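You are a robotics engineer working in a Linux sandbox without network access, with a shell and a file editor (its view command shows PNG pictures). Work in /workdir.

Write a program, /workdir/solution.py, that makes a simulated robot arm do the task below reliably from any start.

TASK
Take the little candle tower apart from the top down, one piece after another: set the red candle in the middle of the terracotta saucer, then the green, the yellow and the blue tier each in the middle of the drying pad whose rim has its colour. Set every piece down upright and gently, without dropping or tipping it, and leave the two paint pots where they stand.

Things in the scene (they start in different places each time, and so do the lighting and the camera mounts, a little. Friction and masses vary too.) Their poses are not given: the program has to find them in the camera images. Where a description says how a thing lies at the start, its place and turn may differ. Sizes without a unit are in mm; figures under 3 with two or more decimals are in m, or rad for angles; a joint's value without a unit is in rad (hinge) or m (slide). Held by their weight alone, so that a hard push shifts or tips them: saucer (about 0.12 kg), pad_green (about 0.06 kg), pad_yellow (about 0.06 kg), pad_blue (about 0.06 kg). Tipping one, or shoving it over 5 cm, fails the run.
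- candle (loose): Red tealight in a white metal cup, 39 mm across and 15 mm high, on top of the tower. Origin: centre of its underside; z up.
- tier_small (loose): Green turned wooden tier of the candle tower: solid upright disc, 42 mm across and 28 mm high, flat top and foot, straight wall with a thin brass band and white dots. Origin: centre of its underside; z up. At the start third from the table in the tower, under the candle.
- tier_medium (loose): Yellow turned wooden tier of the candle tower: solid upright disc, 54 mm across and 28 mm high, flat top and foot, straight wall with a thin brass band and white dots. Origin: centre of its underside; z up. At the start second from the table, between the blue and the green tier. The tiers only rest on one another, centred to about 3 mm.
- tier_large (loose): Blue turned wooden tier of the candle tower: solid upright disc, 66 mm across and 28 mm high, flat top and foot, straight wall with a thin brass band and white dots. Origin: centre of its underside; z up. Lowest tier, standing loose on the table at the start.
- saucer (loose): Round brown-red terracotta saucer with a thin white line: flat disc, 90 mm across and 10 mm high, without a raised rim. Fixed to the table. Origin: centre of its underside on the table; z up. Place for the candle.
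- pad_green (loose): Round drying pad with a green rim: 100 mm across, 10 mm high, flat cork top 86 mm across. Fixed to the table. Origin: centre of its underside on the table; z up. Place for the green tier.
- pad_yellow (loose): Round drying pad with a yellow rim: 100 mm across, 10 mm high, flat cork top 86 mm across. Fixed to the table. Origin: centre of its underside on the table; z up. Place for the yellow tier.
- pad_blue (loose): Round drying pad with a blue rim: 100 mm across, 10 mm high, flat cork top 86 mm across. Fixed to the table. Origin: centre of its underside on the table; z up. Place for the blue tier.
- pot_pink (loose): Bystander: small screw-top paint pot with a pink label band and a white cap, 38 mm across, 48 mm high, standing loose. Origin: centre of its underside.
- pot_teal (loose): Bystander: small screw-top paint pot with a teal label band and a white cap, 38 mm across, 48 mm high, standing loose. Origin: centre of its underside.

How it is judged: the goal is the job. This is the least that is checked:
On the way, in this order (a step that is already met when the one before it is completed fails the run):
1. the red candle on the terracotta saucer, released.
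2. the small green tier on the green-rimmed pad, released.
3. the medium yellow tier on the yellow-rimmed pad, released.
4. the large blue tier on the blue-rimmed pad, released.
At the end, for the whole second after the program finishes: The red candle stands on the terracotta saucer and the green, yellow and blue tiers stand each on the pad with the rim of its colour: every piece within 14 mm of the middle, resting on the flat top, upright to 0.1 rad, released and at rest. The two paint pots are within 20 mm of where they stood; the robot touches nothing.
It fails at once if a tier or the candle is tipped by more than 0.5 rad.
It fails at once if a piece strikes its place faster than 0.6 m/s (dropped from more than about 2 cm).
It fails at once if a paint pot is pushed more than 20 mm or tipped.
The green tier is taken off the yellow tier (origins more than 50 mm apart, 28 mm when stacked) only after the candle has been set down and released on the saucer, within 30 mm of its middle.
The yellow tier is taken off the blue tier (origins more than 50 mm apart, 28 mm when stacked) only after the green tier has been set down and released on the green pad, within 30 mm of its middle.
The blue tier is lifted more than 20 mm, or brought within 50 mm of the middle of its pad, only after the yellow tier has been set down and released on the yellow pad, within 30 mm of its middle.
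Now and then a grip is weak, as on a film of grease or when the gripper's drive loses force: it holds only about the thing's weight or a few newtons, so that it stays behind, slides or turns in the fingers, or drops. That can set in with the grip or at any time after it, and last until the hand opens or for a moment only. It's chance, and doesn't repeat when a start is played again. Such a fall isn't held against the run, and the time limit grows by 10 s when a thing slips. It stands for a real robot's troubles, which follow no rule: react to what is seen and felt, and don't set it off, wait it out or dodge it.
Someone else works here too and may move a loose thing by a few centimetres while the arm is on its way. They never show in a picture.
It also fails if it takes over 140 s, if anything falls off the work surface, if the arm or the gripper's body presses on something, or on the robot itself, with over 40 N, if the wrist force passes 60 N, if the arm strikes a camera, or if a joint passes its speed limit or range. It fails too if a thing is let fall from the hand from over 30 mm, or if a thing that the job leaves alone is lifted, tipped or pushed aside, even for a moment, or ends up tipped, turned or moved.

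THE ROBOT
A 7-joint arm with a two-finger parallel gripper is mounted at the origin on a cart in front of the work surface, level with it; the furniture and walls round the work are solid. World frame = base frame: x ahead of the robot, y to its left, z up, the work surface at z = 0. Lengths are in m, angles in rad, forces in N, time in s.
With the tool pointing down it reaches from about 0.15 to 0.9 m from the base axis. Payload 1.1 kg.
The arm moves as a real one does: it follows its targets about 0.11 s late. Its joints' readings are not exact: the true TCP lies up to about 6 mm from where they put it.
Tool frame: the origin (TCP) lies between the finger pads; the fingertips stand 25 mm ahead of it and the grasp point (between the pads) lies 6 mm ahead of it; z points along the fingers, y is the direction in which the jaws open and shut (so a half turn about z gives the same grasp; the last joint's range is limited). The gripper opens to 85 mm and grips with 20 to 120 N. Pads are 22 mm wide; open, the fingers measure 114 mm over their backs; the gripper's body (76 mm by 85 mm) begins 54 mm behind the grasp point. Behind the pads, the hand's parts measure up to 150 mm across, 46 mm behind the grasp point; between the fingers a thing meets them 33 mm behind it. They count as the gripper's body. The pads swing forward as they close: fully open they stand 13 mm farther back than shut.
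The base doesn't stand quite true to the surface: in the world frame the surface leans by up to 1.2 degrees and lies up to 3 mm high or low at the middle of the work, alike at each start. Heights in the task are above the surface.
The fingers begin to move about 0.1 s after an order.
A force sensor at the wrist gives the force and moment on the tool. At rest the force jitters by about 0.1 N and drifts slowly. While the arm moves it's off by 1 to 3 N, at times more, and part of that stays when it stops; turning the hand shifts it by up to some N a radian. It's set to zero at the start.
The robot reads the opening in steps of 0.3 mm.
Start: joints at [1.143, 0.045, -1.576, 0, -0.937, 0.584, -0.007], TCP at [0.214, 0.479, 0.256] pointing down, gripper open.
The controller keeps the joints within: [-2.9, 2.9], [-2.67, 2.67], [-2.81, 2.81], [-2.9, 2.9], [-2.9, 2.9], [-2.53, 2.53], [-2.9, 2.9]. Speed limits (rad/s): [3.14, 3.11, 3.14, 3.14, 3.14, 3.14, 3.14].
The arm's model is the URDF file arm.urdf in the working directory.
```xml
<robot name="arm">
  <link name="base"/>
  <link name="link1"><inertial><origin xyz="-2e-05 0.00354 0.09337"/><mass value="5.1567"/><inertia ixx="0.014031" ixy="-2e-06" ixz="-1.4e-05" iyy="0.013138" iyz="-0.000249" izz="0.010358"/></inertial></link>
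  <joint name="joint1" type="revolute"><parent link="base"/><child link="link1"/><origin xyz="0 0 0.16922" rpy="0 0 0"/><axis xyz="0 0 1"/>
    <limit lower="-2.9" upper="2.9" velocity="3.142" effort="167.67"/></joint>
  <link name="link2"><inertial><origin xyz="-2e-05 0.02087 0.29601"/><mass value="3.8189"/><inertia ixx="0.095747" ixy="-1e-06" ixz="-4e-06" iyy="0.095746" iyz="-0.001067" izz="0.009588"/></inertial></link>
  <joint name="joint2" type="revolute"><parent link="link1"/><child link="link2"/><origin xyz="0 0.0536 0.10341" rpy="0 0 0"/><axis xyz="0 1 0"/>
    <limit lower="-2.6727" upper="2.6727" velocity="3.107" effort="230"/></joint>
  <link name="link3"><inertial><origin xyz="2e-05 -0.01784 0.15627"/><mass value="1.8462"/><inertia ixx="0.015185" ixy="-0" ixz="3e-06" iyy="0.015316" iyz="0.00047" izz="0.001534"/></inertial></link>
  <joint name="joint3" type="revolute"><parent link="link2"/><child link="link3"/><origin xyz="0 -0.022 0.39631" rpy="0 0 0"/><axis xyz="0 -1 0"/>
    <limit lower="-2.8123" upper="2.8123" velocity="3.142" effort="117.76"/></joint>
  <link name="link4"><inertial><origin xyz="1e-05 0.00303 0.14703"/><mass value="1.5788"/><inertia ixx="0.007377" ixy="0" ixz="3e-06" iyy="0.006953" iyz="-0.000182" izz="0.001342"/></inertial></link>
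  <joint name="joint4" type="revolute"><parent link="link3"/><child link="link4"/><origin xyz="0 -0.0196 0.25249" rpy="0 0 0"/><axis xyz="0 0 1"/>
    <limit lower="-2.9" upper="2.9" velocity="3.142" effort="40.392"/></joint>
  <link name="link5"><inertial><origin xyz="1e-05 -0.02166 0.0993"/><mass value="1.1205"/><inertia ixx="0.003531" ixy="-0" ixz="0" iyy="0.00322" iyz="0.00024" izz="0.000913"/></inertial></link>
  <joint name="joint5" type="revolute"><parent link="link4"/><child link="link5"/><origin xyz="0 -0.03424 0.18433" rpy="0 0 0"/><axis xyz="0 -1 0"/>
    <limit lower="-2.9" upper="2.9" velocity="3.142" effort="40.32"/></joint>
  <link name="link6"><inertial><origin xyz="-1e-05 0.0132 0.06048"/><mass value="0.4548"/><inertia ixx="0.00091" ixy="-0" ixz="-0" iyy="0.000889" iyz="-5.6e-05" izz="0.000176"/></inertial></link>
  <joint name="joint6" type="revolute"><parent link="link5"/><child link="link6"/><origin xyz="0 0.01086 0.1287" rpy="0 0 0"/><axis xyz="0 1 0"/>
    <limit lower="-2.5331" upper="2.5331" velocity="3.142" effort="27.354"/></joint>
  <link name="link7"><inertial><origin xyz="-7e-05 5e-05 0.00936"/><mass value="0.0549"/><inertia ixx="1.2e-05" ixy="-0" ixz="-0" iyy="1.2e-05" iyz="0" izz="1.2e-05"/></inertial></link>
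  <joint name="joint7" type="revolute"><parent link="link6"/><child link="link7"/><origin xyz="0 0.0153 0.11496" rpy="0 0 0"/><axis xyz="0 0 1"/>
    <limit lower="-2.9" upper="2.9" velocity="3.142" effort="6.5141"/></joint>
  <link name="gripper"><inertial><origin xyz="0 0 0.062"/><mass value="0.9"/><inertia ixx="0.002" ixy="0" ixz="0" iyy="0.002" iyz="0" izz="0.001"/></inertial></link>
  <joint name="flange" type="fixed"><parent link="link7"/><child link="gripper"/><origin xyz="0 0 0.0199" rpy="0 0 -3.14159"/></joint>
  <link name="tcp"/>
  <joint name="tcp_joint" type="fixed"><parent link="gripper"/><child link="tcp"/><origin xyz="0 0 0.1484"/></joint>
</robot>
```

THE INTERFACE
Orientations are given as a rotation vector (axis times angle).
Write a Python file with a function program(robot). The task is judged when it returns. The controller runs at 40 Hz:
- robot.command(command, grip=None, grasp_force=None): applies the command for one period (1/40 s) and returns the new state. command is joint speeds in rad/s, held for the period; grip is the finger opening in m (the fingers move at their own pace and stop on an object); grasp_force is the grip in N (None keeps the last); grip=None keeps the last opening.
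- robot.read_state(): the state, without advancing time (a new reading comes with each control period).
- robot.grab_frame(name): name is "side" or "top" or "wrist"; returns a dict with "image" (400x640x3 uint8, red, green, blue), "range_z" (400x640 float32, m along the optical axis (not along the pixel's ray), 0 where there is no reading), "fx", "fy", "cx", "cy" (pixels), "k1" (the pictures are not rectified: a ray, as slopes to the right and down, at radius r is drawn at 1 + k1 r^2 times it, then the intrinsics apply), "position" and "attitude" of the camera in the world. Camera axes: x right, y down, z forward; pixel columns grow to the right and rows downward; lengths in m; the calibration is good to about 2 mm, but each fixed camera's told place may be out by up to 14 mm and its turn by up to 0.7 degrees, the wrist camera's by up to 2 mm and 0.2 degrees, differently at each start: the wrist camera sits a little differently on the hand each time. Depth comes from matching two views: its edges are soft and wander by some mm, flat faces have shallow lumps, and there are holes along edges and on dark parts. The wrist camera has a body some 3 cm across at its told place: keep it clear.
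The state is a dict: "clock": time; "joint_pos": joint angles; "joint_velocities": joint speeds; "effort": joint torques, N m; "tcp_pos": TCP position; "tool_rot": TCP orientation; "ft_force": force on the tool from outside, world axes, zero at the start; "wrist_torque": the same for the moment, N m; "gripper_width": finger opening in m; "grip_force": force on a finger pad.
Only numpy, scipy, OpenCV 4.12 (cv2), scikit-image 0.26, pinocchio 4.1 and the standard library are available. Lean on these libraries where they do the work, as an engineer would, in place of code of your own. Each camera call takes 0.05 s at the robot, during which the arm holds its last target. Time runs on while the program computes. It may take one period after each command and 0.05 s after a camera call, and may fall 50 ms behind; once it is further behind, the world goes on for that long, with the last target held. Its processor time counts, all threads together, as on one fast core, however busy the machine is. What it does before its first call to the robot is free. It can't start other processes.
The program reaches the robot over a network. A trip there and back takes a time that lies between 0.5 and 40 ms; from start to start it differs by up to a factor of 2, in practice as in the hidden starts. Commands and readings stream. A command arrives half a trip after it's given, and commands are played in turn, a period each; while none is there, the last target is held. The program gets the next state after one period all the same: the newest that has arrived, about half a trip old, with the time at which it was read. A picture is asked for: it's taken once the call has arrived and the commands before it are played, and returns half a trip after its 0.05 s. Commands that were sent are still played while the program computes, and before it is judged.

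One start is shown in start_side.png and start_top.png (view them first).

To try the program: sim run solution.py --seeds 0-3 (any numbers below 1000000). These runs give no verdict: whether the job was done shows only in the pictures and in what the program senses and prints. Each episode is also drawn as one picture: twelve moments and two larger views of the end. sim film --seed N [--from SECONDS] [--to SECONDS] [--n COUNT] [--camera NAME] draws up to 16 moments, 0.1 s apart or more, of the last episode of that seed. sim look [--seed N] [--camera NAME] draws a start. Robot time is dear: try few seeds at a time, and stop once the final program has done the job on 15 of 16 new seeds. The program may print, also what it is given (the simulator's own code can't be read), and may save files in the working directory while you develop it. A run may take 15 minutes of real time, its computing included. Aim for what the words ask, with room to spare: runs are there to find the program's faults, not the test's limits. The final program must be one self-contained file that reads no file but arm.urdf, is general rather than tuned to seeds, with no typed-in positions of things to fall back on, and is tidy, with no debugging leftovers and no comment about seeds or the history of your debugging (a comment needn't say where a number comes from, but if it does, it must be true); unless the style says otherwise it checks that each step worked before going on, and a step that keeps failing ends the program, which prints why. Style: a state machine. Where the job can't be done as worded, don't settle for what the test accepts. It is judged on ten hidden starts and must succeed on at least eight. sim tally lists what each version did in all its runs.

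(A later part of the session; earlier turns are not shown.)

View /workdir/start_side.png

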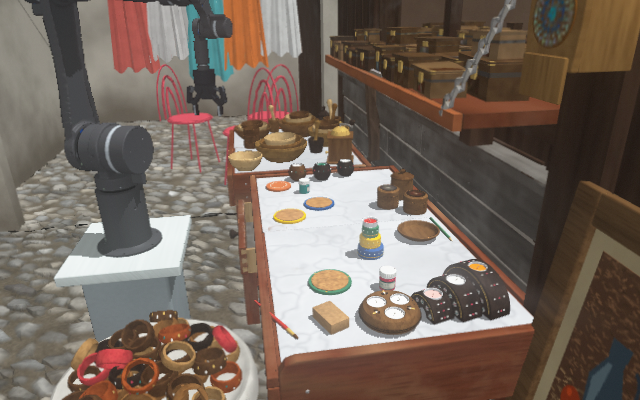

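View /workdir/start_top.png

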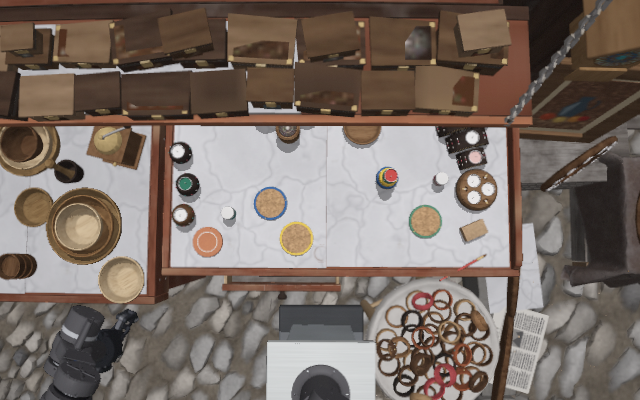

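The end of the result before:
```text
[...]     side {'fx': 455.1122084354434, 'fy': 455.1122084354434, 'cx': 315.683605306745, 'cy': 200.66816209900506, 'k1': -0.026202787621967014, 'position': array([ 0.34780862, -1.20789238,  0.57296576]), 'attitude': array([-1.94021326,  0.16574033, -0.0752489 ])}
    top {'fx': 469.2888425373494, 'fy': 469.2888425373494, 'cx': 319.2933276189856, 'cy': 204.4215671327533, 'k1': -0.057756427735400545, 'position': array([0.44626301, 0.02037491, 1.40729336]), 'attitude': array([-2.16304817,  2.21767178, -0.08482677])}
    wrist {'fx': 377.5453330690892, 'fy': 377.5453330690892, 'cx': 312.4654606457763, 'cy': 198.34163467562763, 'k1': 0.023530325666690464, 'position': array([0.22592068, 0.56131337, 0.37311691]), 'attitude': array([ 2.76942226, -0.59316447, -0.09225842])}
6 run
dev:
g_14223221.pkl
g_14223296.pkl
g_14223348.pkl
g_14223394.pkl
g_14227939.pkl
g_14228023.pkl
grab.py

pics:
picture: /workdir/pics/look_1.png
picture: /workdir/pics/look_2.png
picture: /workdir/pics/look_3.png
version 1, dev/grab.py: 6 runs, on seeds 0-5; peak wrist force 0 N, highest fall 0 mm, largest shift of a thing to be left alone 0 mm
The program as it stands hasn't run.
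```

```bash
cd /workdir; cat > dev/v.py <<'E'
import pickle,glob,numpy as np,cv2
from scipy.spatial.transform import Rotation as Ro
def cloud(f):
    v,u=np.mgrid[:400,:640]
    xd=(u-f['cx'])/f['fx'];yd=(v-f['cy'])/f['fy'];x,y=xd,yd
    for i in range(8):
        s=1+f['k1']*(x*x+y*y);x,y=xd/s,yd/s
    z=f['range_z'];P=np.stack([x*z,y*z,z],-1)
    return P@Ro.from_rotvec(f['attitude']).as_matrix().T+f['position']
if __name__=='__main__':
    D=[pickle.load(open(p,'rb')) for p in sorted(glob.glob('dev/g_*.pkl'))]
    ims=[cv2.resize(d['top']['image'][90:300,130:560],None,fx=2,fy=2,interpolation=cv2.INTER_CUBIC) for d in D]
    cv2.imwrite('dev/a.png',np.vstack([np.hstack(ims[i:i+2]) for i in (0,2,4)])[...,::-1])
    d=D[0];rows=[]
    for n in('top','side','wrist'):
        P=cloud(d[n]);h=cv2.applyColorMap(np.clip((P[...,2]+.03)/.18*255,0,255).astype('u1'),cv2.COLORMAP_TURBO);h[d[n]['range_z']==0]=0
        rows.append(np.hstack([d[n]['image'][...,::-1],h]))
    cv2.imwrite('dev/b.png',np.vstack(rows))
    # obstacle plot
    im=np.zeros((900,1600,3),'u1')
    for n in('top','side'):
        P=cloud(d[n]);m=(d[n]['range_z']>0)&(abs(P[...,1])<.6);p=P[m];c=d[n]['image'][m]
        u=((p[:,0]+.2)*1000).astype(int);v=(800-p[:,2]*1000).astype(int);k=(u>=0)&(u<1600)&(v>=0)&(v<900)
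        im[v[k],u[k]]=np.maximum(c[k][:,::-1],100)
    for x in np.arange(0,1.3,.1): cv2.line(im,(int((x+.2)*1000),0),(int((x+.2)*1000),900),(0,80,0));cv2.putText(im,'%.1f'%x,(int((x+.2)*1000),890),0,.5,(0,255,0))
    for z in np.arange(0,.8,.1): cv2.line(im,(0,int(800-z*1000)),(1600,int(800-z*1000)),(0,80,0))
    cv2.imwrite('dev/c.png',im)
E
python dev/v.py
```

View /workdir/dev/a.png

View /workdir/dev/b.png

View /workdir/dev/c.png

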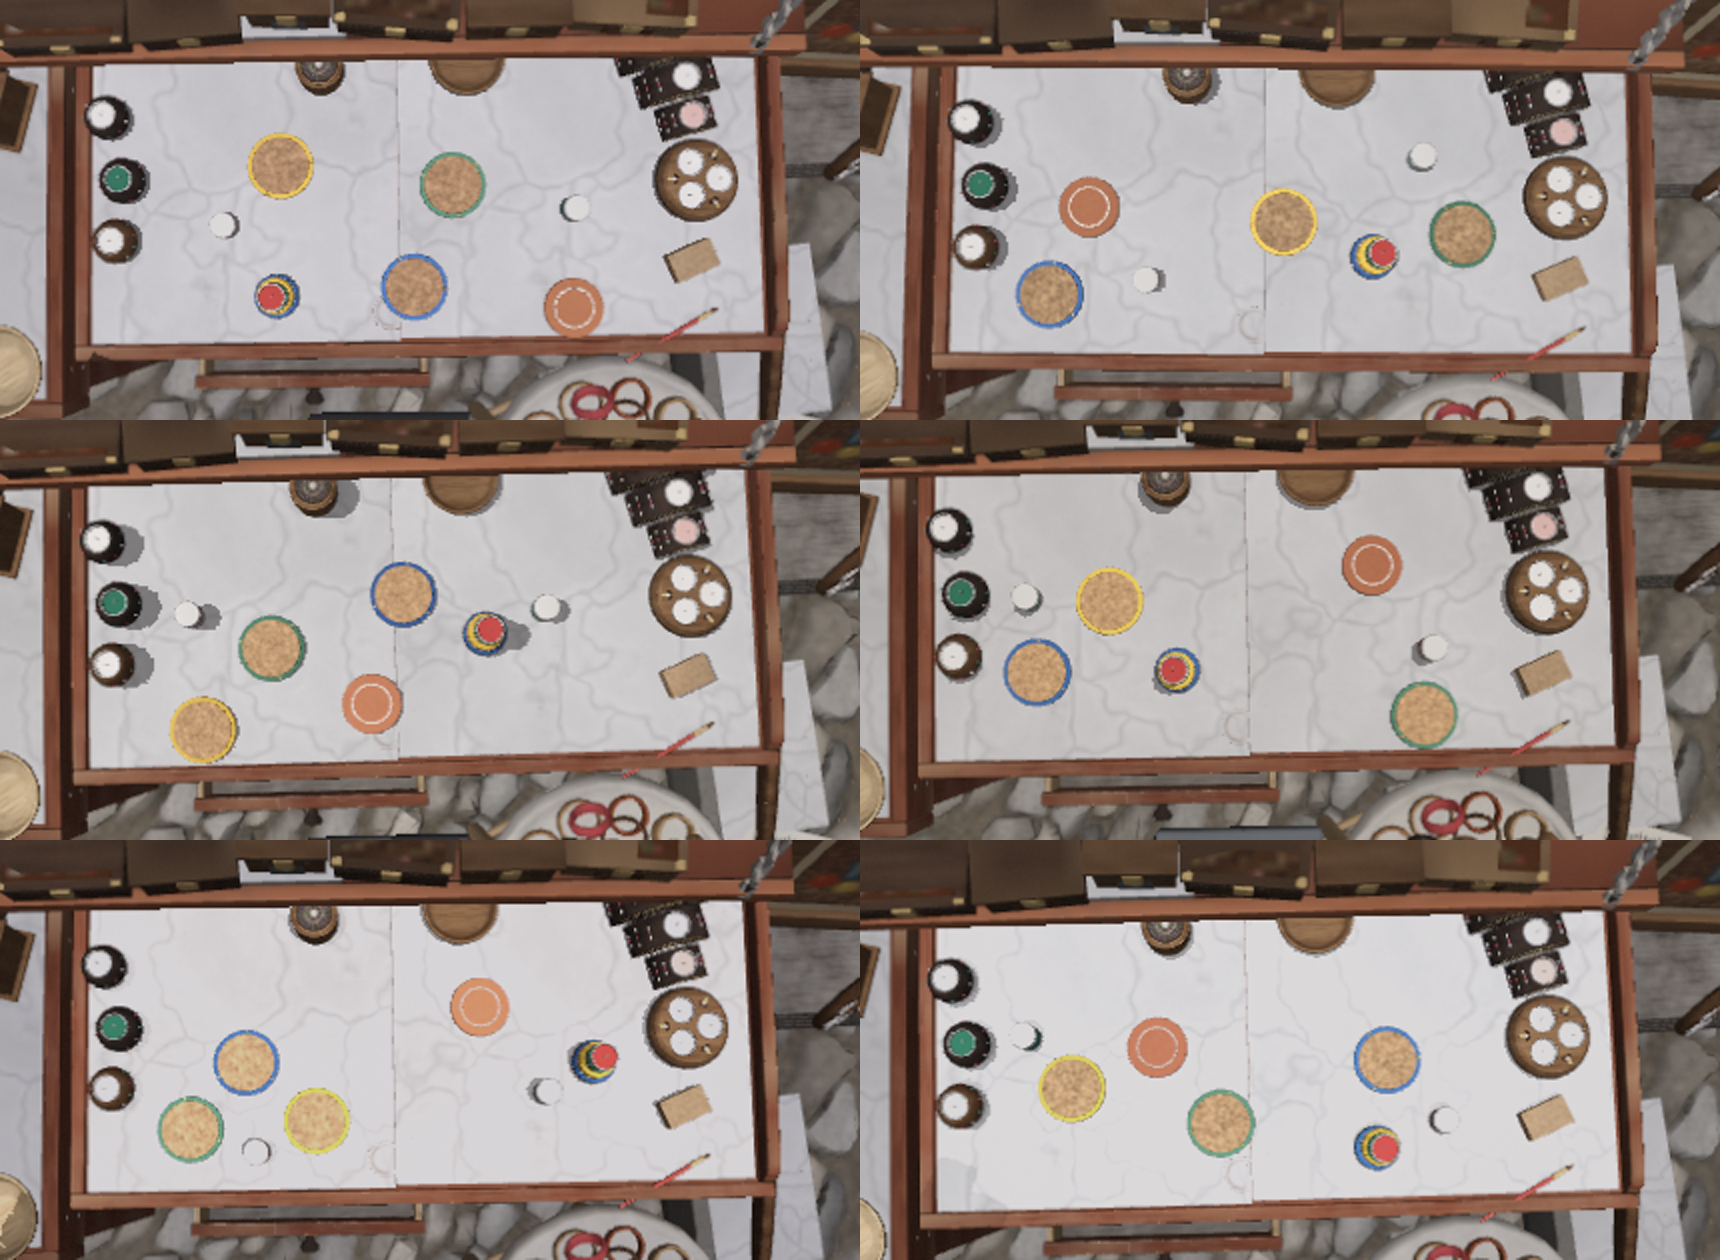

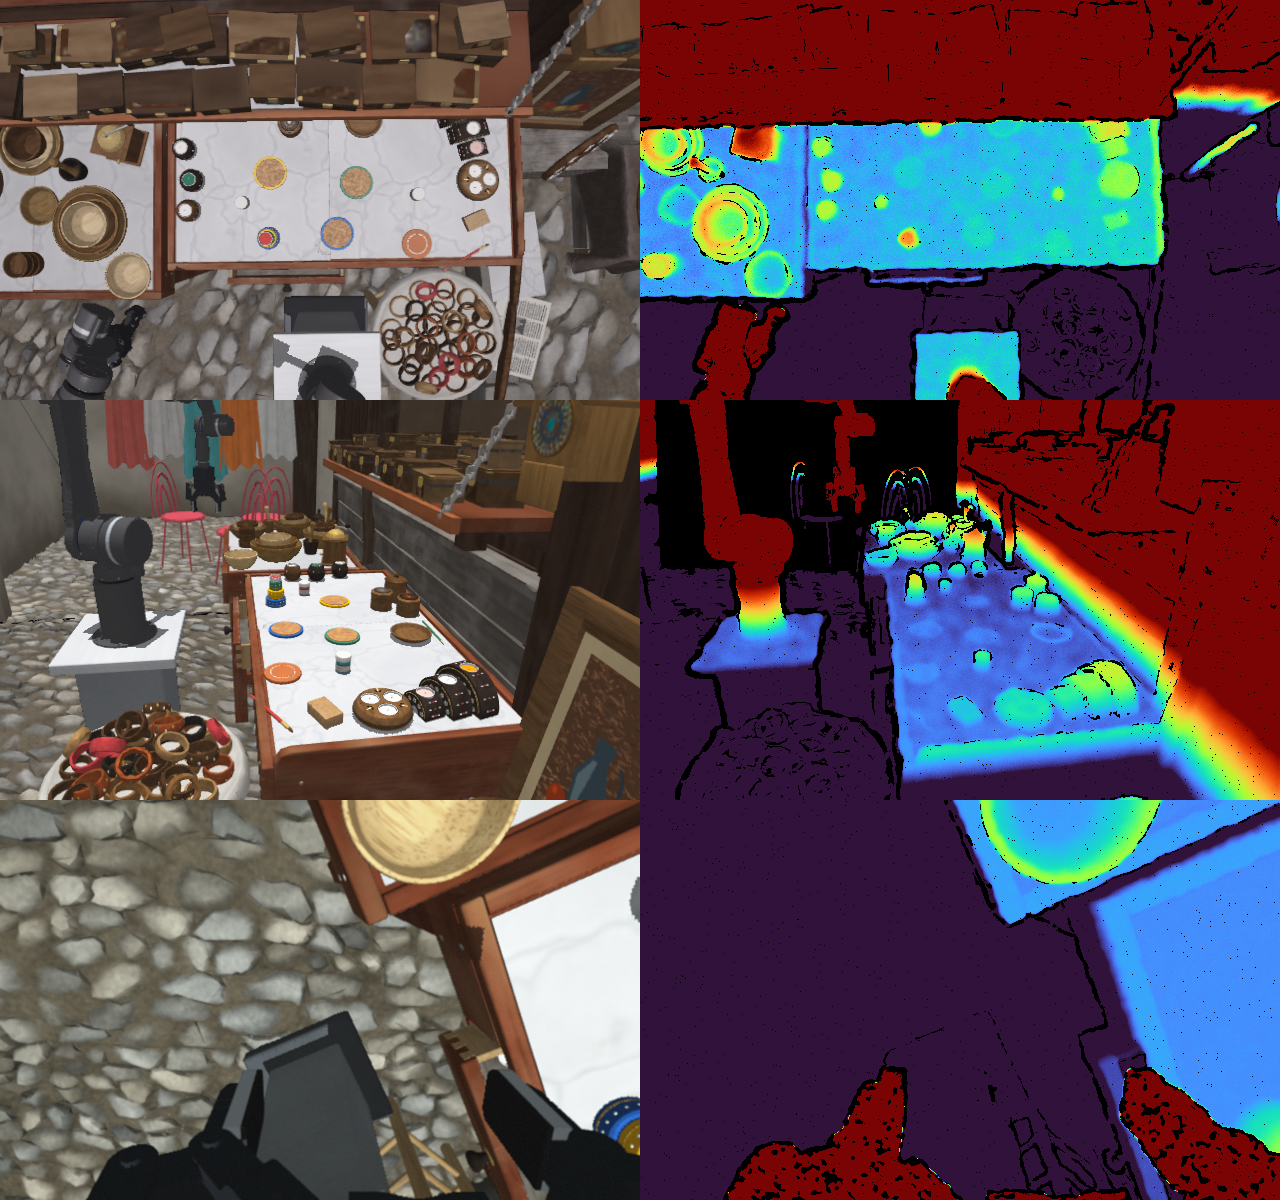

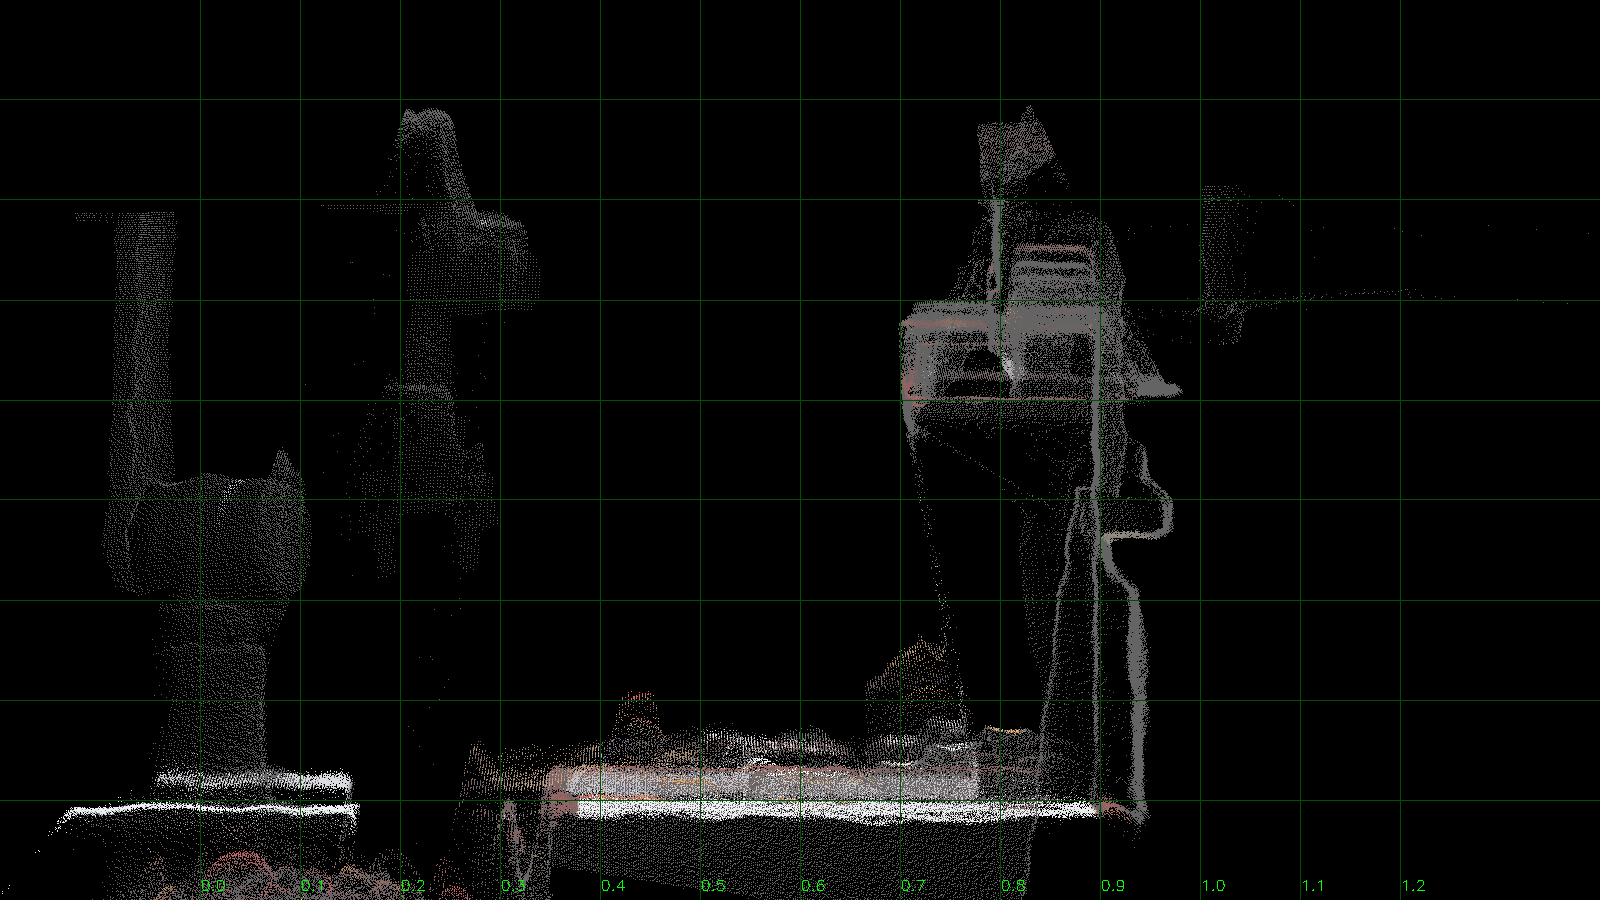

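```bash
cd /workdir; cat > dev/v2.py <<'E'
from v import *
D=[pickle.load(open(p,'rb')) for p in sorted(glob.glob('dev/g_*.pkl'))]
s=D[0]['state'];R=Ro.from_rotvec(s['tool_rot']).as_matrix();f=D[0]['wrist']
print(R, R.T@(f['position']-s['tcp_pos']), R.T@Ro.from_rotvec(f['attitude']).as_matrix())
for d in D:
    for n in('top','side'):
        P=cloud(d[n])[d[n]['range_z']>0]
        t=P[(abs(P[:,1])<.3)&(P[:,0]>.42)&(P[:,0]<.65)&(abs(P[:,2])<.05)]
        m=P[(abs(P[:,1])<.35)&(P[:,0]>.6)&(P[:,2]>.33)&(P[:,2]<.6)]
        e=m[m[:,0]<np.percentile(m[:,0],1)+.01]
        a=np.linalg.lstsq(np.c_[t[:,:2]-[.53,0],np.ones(len(t))],t[:,2],rcond=None)[0]
        h=P[(P[:,0]<.4)&(P[:,0]>.1)&(P[:,1]>.3)&(P[:,1]<.7)&(P[:,2]>.47)&(P[:,2]<.6)]
        l=P[(P[:,0]<.4)&(P[:,0]>.1)&(P[:,1]>.3)&(P[:,1]<.7)&(P[:,2]>.44)&(P[:,2]<.47)]
        print(n,'table',a.round(3),'shelf x',np.percentile(m[:,0],1).round(3),'z',np.percentile(e[:,2],[3,50,97]).round(3),'hous',np.percentile(h[:,0],99).round(3),np.percentile(l[:,0],[2,98]).round(3) if len(l) else '')
d=D[0]
cv2.imwrite('dev/a.png',np.hstack([cv2.resize(d['side']['image'][0:130,150:280],None,fx=5,fy=5),cv2.resize(d['top']['image'][270:400,30:160],None,fx=5,fy=5)])[...,::-1]*np.float32(1.6))
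E
PYTHONPATH=dev python dev/v2.py
```

View /workdir/dev/a.png

View /workdir/pics/look_1.png

```text
Traceback (most recent call last):
  File "/workdir/dev/v2.py", line 1, in <module>
    from v import *
  File "/workdir/dev/v.py", line 1, in <module>
    import pickle,glob,numpy as np,cv2
ModuleNotFoundError: No module named 'cv2'
```

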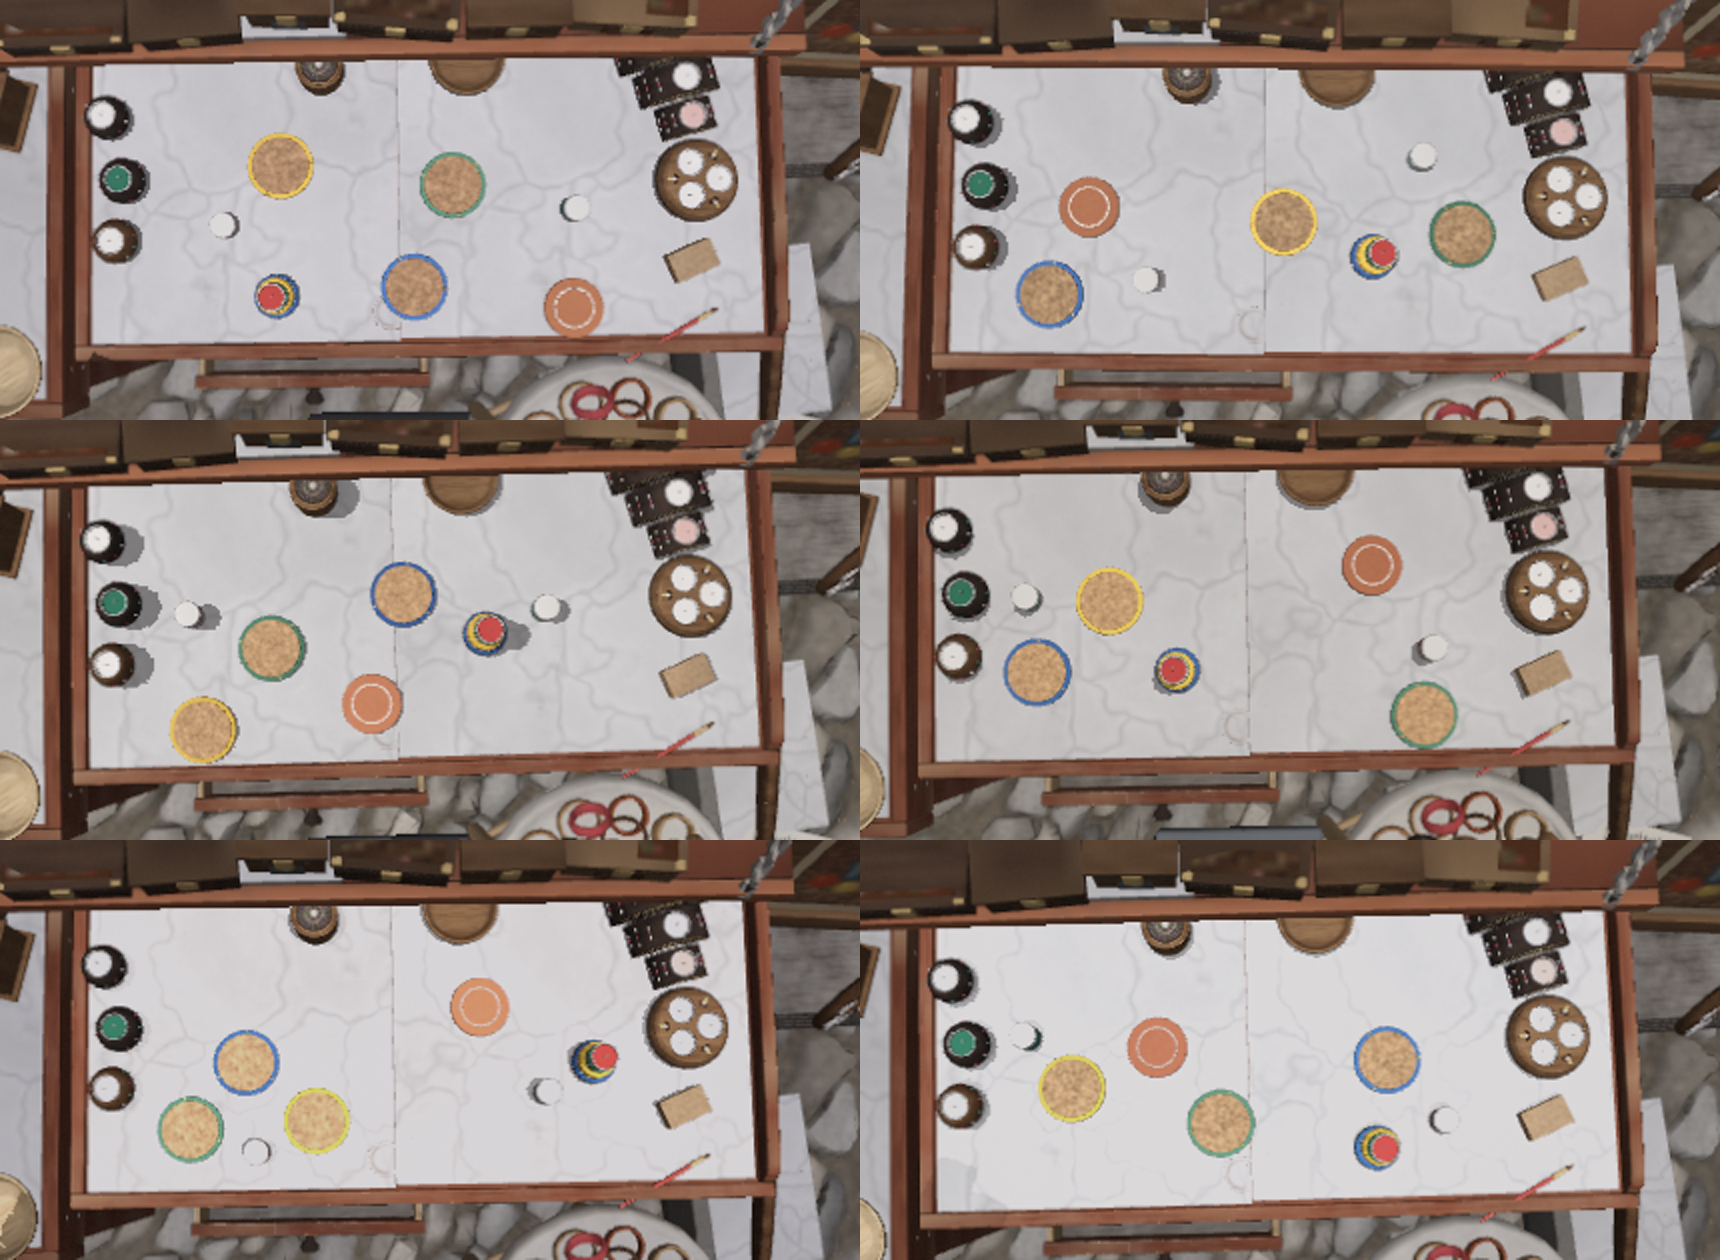

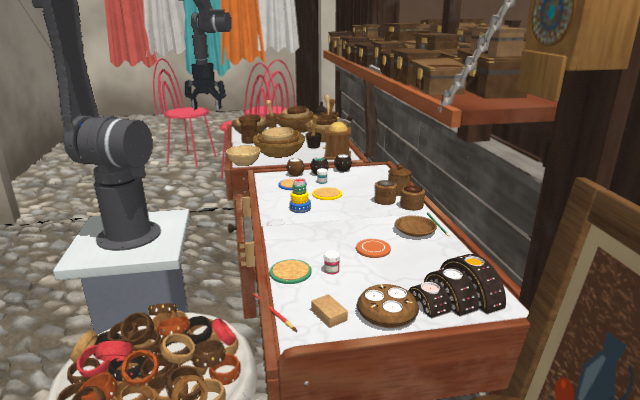

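```bash
cd /workdir; python dev/v2.py
```

View /workdir/dev/a.png

```text
[[ 4.08487253e-01  9.12763772e-01 -6.78268829e-04]
 [ 9.12762863e-01 -4.08487806e-01 -1.29145132e-03]
 [-1.45585453e-03 -9.15571947e-05 -9.99998936e-01]] [ 0.07984907 -0.02306147 -0.11765042] [[-9.91767653e-04 -9.51364451e-01 -3.08066060e-01]
 [ 9.99998559e-01 -1.36804450e-03  1.00544241e-03]
 [-1.37799025e-03 -3.08064618e-01  9.51364437e-01]]
top table [-0.009 -0.01   0.017] shelf x 0.705 z [0.374 0.421 0.48 ] hous 0.325 [0.206 0.27 ]
side table [-0.028 -0.01  -0.006] shelf x 0.705 z [0.373 0.39  0.408] hous 0.336 [0.207 0.251]
top table [-0.012 -0.003  0.013] shelf x 0.712 z [0.376 0.419 0.481] hous 0.336 [0.209 0.263]
side table [-0.029 -0.003  0.002] shelf x 0.7 z [0.379 0.399 0.453] hous 0.328 [0.196 0.241]
top table [0.003 0.002 0.014] shelf x 0.715 z [0.374 0.42  0.483] hous 0.334 [0.184 0.319]
side table [ 0.023 -0.001  0.01 ] shelf x 0.703 z [0.389 0.406 0.448] hous 0.329 [0.198 0.243]
top table [-0.023  0.003 -0.003] shelf x 0.696 z [0.357 0.402 0.467] hous 0.317 [0.193 0.236]
side table [-0.016 -0.006 -0.004] shelf x 0.709 z [0.375 0.393 0.439] hous 0.338 [0.207 0.252]
top table [-0.02  -0.002 -0.016] shelf x 0.708 z [0.357 0.393 0.455] hous 0.329 [0.211 0.245]
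side table [-0.015 -0.002  0.011] shelf x 0.693 z [0.394 0.414 0.474] hous 0.317 [0.185 0.23 ]
top table [-0.025 -0.006 -0.01 ] shelf x 0.696 z [0.353 0.396 0.455] hous 0.319 [0.205 0.264]
side table [-0.054 -0.006  0.006] shelf x 0.697 z [0.381 0.401 0.456] hous 0.323 [0.192 0.236]
[ WARN:0@0.464] global loadsave.cpp:1063 imwrite_ Unsupported depth image for selected encoder is fallbacked to CV_8U.
```

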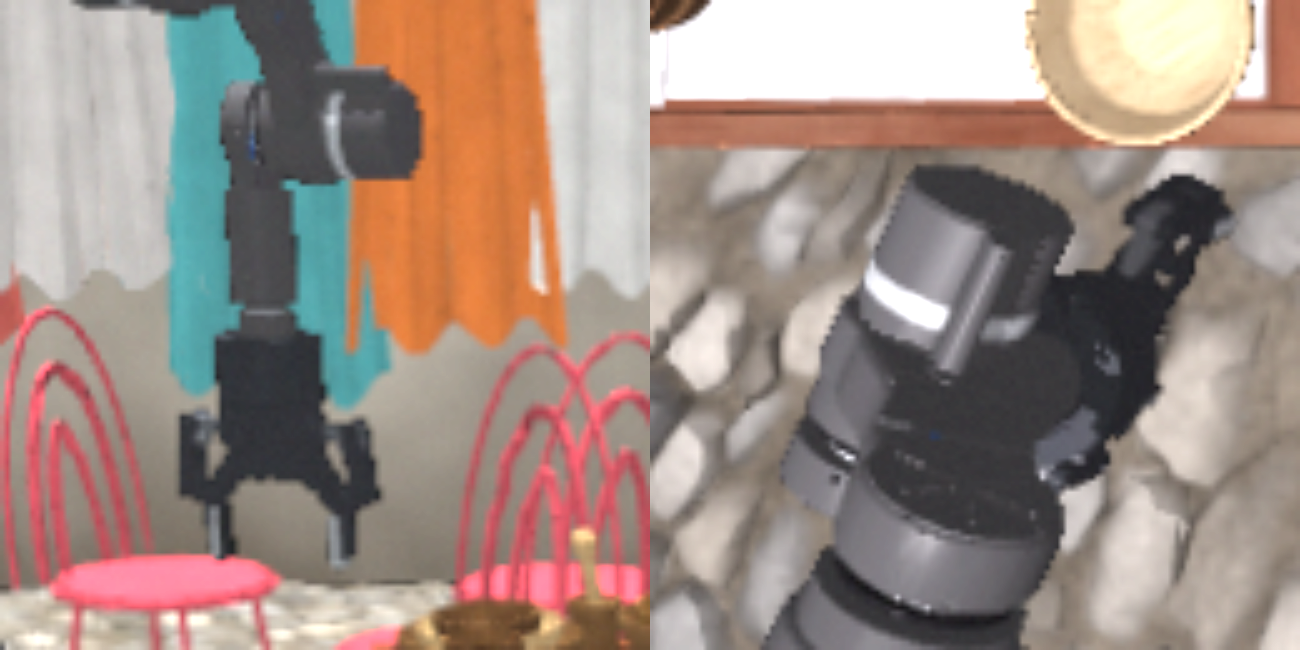

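```bash
cd /workdir; time (for s in $(seq 10 49); do sim look --seed $s --camera top; done | tail -2); ls pics | head -5; python -c "
import cv2,glob,numpy as np
F=sorted(f for f in glob.glob('pics/look_[1-4][0-9]*'))
I=[cv2.imread(f) for f in F];print(len(I),I[0].shape)
I=[i[105:285,155:535] for i in I]
cv2.imwrite('dev/a.png',np.vstack([np.hstack(I[k:k+5]) for k in range(0,40,5)]))"
```

View /workdir/dev/a.png

```text
picture: /workdir/pics/look_42.png
picture: /workdir/pics/look_43.png
look_1.png
look_10.png
look_11.png
look_12.png
look_13.png
34 (400, 640, 3)

real	1m38.674s
user	0m0.928s
sys	0m0.276s
Traceback (most recent call last):
  File "<string>", line 6, in <module>
    cv2.imwrite('dev/a.png',np.vstack([np.hstack(I[k:k+5]) for k in range(0,40,5)]))
                                       ~~~~~~~~~^^^^^^^^^^
ValueError: need at least one array to concatenate
```

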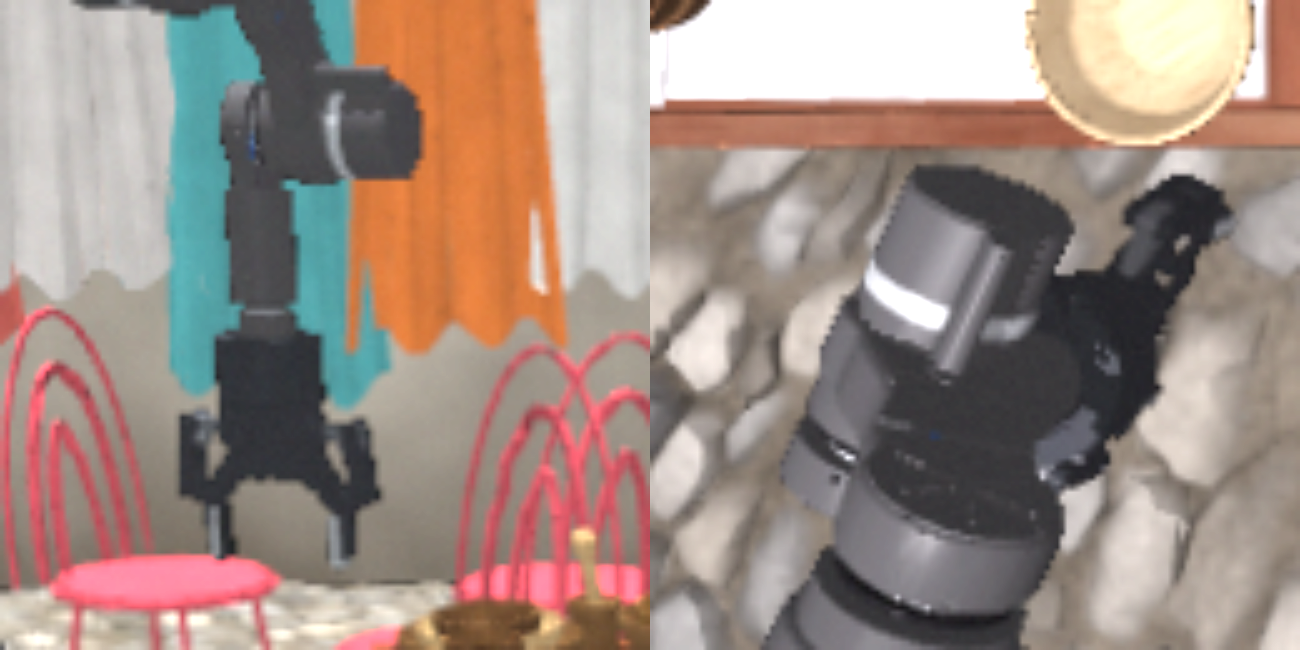

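```bash
cd /workdir; sim look --seed 44 --camera top; python -c "
import cv2,glob,numpy as np
F=sorted(f for f in glob.glob('pics/look_[1-4][0-9]*'))
I=[cv2.imread(f) for f in F];I=(I+I)[:35]
I=[i[105:285,155:535] for i in I]
cv2.imwrite('dev/a.png',np.vstack([np.hstack(I[k:k+5]) for k in range(0,35,5)]))"
```

View /workdir/dev/a.png

```text
picture: /workdir/pics/look_44.png
```

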